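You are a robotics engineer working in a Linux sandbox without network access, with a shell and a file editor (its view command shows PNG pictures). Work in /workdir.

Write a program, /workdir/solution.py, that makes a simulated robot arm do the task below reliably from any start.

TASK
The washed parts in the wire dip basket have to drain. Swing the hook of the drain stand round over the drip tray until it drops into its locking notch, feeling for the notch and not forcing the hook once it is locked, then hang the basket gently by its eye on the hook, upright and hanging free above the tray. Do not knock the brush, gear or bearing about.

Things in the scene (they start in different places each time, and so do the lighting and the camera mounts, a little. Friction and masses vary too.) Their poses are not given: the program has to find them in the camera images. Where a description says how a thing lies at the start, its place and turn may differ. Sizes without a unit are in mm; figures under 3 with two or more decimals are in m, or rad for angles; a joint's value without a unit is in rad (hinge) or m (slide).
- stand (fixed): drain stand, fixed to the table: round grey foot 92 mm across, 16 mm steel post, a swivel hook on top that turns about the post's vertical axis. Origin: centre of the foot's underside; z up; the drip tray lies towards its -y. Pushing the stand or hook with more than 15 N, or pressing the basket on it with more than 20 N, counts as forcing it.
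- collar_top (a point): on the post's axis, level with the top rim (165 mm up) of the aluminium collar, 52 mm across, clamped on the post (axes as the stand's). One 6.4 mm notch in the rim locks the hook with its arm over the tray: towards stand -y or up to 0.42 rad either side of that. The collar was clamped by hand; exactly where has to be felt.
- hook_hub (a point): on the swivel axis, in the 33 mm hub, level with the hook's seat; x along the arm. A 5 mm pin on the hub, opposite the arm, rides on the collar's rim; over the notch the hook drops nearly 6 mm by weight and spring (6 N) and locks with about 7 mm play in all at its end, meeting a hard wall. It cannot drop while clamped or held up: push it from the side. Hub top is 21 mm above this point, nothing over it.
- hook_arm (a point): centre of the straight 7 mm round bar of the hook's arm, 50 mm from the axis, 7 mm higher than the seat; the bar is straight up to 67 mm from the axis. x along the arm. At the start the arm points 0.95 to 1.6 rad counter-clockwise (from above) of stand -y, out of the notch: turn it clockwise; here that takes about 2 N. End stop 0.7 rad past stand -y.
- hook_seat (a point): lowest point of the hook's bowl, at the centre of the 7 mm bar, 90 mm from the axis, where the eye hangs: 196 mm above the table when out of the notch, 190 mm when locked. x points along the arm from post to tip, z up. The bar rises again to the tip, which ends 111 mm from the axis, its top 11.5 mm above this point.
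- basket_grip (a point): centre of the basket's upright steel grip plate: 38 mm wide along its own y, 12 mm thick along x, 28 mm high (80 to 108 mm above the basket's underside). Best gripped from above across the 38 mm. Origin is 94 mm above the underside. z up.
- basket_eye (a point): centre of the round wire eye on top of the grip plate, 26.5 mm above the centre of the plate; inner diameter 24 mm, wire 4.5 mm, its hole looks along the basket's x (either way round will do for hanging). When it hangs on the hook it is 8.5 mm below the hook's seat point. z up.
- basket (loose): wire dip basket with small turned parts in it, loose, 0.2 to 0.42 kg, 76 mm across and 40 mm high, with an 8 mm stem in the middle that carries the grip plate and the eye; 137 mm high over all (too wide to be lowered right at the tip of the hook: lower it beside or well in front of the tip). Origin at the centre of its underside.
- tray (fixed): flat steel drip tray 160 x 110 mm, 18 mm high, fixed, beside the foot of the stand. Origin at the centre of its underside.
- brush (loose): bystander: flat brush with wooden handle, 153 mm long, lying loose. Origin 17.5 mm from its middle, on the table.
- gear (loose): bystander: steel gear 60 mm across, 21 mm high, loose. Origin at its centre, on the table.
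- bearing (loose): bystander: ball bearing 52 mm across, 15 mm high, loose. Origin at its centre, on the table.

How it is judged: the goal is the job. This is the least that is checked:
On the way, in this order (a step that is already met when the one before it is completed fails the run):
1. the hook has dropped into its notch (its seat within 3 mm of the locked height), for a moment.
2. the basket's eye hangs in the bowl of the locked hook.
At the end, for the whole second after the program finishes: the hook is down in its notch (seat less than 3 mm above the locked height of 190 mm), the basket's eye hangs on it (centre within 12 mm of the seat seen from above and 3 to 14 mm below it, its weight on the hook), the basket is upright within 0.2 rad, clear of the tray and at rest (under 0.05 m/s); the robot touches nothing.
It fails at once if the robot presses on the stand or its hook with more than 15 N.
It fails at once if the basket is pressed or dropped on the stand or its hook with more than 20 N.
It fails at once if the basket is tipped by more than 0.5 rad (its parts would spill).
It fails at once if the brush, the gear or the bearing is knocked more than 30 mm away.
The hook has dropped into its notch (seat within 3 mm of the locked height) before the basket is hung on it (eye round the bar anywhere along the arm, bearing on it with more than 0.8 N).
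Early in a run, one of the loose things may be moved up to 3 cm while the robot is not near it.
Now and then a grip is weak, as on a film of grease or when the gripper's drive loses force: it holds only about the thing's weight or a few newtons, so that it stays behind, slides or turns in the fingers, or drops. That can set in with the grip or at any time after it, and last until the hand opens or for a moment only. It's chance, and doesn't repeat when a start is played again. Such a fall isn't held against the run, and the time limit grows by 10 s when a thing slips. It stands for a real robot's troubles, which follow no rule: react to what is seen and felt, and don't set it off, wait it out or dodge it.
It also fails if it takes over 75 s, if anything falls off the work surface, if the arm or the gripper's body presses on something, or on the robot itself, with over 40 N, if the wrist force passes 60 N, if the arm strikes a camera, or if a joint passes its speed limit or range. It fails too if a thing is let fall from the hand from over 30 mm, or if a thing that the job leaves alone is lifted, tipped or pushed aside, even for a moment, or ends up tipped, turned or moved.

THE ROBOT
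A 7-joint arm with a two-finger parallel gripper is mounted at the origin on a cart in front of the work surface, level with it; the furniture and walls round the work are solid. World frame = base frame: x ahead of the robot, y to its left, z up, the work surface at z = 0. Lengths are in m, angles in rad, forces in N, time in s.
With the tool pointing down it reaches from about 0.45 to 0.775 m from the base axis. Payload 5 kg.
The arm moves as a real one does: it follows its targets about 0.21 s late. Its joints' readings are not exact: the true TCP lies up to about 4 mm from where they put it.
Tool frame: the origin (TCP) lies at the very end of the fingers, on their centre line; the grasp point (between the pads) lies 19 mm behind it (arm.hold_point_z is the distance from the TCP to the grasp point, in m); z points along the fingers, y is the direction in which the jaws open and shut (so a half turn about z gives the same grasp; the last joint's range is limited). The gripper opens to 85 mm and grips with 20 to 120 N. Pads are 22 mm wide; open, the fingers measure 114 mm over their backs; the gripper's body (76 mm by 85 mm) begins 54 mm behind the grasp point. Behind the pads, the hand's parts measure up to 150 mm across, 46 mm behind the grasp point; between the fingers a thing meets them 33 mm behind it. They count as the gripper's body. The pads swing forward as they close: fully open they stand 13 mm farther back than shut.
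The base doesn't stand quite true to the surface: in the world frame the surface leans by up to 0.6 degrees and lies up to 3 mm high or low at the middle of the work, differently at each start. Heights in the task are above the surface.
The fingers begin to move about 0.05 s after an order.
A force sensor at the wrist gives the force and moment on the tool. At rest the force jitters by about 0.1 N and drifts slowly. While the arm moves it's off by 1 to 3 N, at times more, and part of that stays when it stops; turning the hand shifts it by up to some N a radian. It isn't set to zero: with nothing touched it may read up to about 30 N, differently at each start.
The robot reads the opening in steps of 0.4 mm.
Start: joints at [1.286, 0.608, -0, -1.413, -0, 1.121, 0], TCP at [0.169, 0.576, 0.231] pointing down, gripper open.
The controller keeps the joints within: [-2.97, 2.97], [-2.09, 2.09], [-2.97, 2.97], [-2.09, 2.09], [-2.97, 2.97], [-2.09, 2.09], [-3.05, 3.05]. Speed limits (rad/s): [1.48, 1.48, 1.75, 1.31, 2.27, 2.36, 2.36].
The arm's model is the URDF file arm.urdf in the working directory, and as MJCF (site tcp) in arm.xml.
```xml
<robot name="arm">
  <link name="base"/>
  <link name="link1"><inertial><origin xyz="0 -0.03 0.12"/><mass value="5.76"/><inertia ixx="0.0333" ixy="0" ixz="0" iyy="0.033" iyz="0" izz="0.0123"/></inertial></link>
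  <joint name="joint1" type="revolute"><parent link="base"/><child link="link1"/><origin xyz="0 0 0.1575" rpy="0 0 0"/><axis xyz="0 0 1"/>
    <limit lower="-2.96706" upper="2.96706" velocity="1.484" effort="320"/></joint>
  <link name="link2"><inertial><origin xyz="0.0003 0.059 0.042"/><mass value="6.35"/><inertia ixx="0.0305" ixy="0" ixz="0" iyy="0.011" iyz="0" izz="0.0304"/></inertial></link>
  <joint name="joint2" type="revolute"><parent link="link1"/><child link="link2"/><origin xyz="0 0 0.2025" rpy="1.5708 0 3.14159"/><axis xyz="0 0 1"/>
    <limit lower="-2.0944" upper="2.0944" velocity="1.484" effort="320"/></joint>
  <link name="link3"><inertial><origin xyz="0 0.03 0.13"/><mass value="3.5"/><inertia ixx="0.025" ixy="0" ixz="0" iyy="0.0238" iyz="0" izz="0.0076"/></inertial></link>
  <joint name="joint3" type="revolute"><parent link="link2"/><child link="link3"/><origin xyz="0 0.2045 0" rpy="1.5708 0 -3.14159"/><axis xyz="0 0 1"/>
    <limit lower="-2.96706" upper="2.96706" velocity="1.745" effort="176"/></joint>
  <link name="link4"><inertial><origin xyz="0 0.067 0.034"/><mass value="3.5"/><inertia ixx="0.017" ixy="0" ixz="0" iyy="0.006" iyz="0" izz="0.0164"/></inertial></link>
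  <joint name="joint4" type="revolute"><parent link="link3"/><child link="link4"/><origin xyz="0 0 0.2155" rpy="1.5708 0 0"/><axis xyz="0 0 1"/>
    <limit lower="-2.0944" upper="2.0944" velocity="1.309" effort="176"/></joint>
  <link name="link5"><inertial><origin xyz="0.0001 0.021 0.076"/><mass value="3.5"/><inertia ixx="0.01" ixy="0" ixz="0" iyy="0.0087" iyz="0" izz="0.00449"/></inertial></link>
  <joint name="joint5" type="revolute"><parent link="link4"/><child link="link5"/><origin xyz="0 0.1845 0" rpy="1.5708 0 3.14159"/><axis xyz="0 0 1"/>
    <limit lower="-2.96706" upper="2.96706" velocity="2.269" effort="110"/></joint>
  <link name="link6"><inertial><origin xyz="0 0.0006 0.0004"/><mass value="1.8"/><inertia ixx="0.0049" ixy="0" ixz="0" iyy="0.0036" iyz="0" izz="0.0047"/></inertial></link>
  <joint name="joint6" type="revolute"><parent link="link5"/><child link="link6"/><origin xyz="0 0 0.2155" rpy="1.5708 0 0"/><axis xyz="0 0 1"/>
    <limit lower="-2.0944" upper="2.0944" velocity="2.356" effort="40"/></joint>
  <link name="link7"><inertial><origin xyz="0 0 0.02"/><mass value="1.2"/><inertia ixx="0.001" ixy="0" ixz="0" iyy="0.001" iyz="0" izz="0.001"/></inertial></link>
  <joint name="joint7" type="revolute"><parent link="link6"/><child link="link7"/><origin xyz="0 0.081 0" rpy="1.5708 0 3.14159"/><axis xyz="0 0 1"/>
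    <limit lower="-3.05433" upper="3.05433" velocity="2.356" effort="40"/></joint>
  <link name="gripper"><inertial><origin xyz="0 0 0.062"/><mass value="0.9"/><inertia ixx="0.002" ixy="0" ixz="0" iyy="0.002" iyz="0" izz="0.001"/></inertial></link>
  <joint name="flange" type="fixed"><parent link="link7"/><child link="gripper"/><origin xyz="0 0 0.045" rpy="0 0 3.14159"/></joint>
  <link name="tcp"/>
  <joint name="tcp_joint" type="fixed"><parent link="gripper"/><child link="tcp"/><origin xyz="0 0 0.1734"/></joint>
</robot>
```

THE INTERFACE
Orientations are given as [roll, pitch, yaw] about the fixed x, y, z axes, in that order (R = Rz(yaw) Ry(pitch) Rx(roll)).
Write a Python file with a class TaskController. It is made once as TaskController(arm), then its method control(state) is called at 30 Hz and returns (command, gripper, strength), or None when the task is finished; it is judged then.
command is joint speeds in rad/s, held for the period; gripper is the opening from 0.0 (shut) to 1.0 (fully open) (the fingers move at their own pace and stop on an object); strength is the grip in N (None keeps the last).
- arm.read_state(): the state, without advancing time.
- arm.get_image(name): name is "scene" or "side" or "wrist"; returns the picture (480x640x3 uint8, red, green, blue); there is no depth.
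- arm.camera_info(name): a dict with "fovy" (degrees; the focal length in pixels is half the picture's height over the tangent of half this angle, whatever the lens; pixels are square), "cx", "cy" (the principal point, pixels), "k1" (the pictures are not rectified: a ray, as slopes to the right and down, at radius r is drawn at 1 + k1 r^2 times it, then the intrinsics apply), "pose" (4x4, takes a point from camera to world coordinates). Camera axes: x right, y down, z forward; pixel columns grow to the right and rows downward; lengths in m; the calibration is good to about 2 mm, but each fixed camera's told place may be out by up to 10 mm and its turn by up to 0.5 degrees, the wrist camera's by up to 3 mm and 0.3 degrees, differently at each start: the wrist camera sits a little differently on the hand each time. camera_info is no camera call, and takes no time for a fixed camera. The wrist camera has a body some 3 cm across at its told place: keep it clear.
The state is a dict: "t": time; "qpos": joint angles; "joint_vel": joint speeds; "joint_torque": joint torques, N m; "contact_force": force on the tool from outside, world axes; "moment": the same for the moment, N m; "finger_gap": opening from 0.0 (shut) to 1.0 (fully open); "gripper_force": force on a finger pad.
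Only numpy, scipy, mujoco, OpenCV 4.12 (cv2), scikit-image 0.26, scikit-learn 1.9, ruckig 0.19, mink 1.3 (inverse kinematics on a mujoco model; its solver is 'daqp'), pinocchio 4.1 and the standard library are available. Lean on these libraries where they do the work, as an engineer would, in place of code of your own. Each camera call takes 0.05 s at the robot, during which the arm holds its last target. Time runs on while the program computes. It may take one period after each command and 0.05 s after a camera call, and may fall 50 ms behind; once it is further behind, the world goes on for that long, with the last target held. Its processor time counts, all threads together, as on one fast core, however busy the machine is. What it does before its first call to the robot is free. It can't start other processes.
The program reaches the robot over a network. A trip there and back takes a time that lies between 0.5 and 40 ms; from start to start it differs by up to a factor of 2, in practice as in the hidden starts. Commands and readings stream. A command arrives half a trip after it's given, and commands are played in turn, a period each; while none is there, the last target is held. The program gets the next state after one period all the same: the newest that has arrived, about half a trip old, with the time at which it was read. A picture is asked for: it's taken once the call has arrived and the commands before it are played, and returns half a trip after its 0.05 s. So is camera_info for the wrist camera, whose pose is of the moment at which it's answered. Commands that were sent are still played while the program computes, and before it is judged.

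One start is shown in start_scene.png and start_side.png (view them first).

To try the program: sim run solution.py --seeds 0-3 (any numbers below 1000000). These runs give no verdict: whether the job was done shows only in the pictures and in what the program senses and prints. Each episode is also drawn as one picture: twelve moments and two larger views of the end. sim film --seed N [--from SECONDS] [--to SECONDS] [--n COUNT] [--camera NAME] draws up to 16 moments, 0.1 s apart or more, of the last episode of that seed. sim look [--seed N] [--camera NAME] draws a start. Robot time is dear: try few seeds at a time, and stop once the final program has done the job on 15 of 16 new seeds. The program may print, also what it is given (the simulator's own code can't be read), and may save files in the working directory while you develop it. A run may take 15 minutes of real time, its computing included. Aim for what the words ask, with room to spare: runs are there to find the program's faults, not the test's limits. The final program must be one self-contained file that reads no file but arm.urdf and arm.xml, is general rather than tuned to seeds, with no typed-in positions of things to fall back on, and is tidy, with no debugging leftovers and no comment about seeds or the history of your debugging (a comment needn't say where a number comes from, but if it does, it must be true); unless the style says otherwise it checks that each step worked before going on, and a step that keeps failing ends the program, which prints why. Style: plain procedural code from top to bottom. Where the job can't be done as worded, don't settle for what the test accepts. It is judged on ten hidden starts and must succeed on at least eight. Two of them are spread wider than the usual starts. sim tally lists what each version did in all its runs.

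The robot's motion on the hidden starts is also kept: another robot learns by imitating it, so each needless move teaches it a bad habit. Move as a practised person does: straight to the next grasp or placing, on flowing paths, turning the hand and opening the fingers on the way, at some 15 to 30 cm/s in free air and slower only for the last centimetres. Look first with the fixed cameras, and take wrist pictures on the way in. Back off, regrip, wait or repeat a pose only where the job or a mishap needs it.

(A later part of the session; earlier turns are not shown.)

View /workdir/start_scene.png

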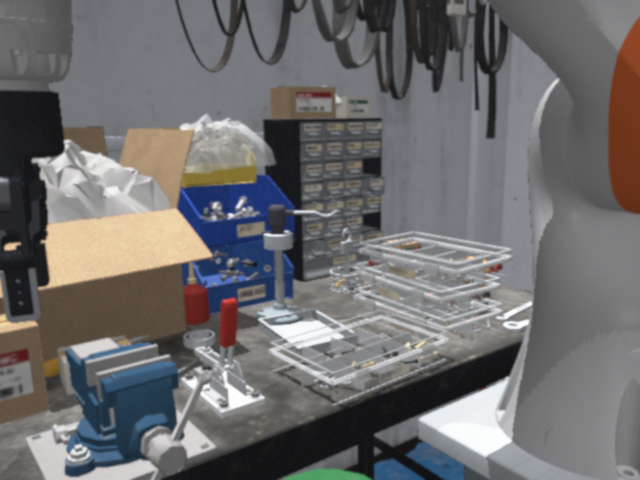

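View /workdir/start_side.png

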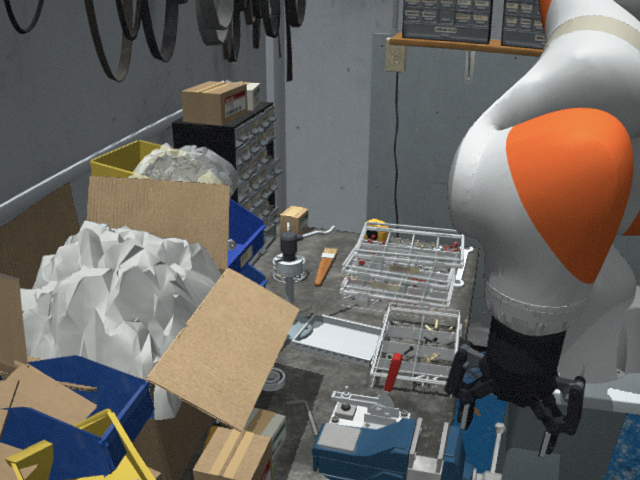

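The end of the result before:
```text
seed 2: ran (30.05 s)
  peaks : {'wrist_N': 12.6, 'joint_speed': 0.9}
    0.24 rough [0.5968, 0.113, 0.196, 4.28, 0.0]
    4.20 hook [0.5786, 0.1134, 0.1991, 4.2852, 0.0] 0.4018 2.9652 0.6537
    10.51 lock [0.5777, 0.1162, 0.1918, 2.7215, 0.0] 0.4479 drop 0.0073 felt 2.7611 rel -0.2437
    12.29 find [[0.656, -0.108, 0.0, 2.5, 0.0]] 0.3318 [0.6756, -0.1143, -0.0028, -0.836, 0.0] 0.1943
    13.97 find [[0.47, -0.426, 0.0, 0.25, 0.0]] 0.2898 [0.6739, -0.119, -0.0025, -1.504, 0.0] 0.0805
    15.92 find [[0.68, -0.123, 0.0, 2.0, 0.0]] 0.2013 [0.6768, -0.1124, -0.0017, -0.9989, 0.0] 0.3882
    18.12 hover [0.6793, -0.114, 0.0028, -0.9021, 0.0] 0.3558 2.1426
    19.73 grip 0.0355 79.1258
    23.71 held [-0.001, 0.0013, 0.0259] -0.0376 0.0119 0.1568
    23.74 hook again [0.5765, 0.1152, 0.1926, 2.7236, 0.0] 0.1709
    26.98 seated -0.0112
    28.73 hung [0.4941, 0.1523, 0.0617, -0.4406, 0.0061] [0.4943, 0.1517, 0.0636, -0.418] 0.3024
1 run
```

View /workdir/pics/a.png

View /workdir/pics/b.png

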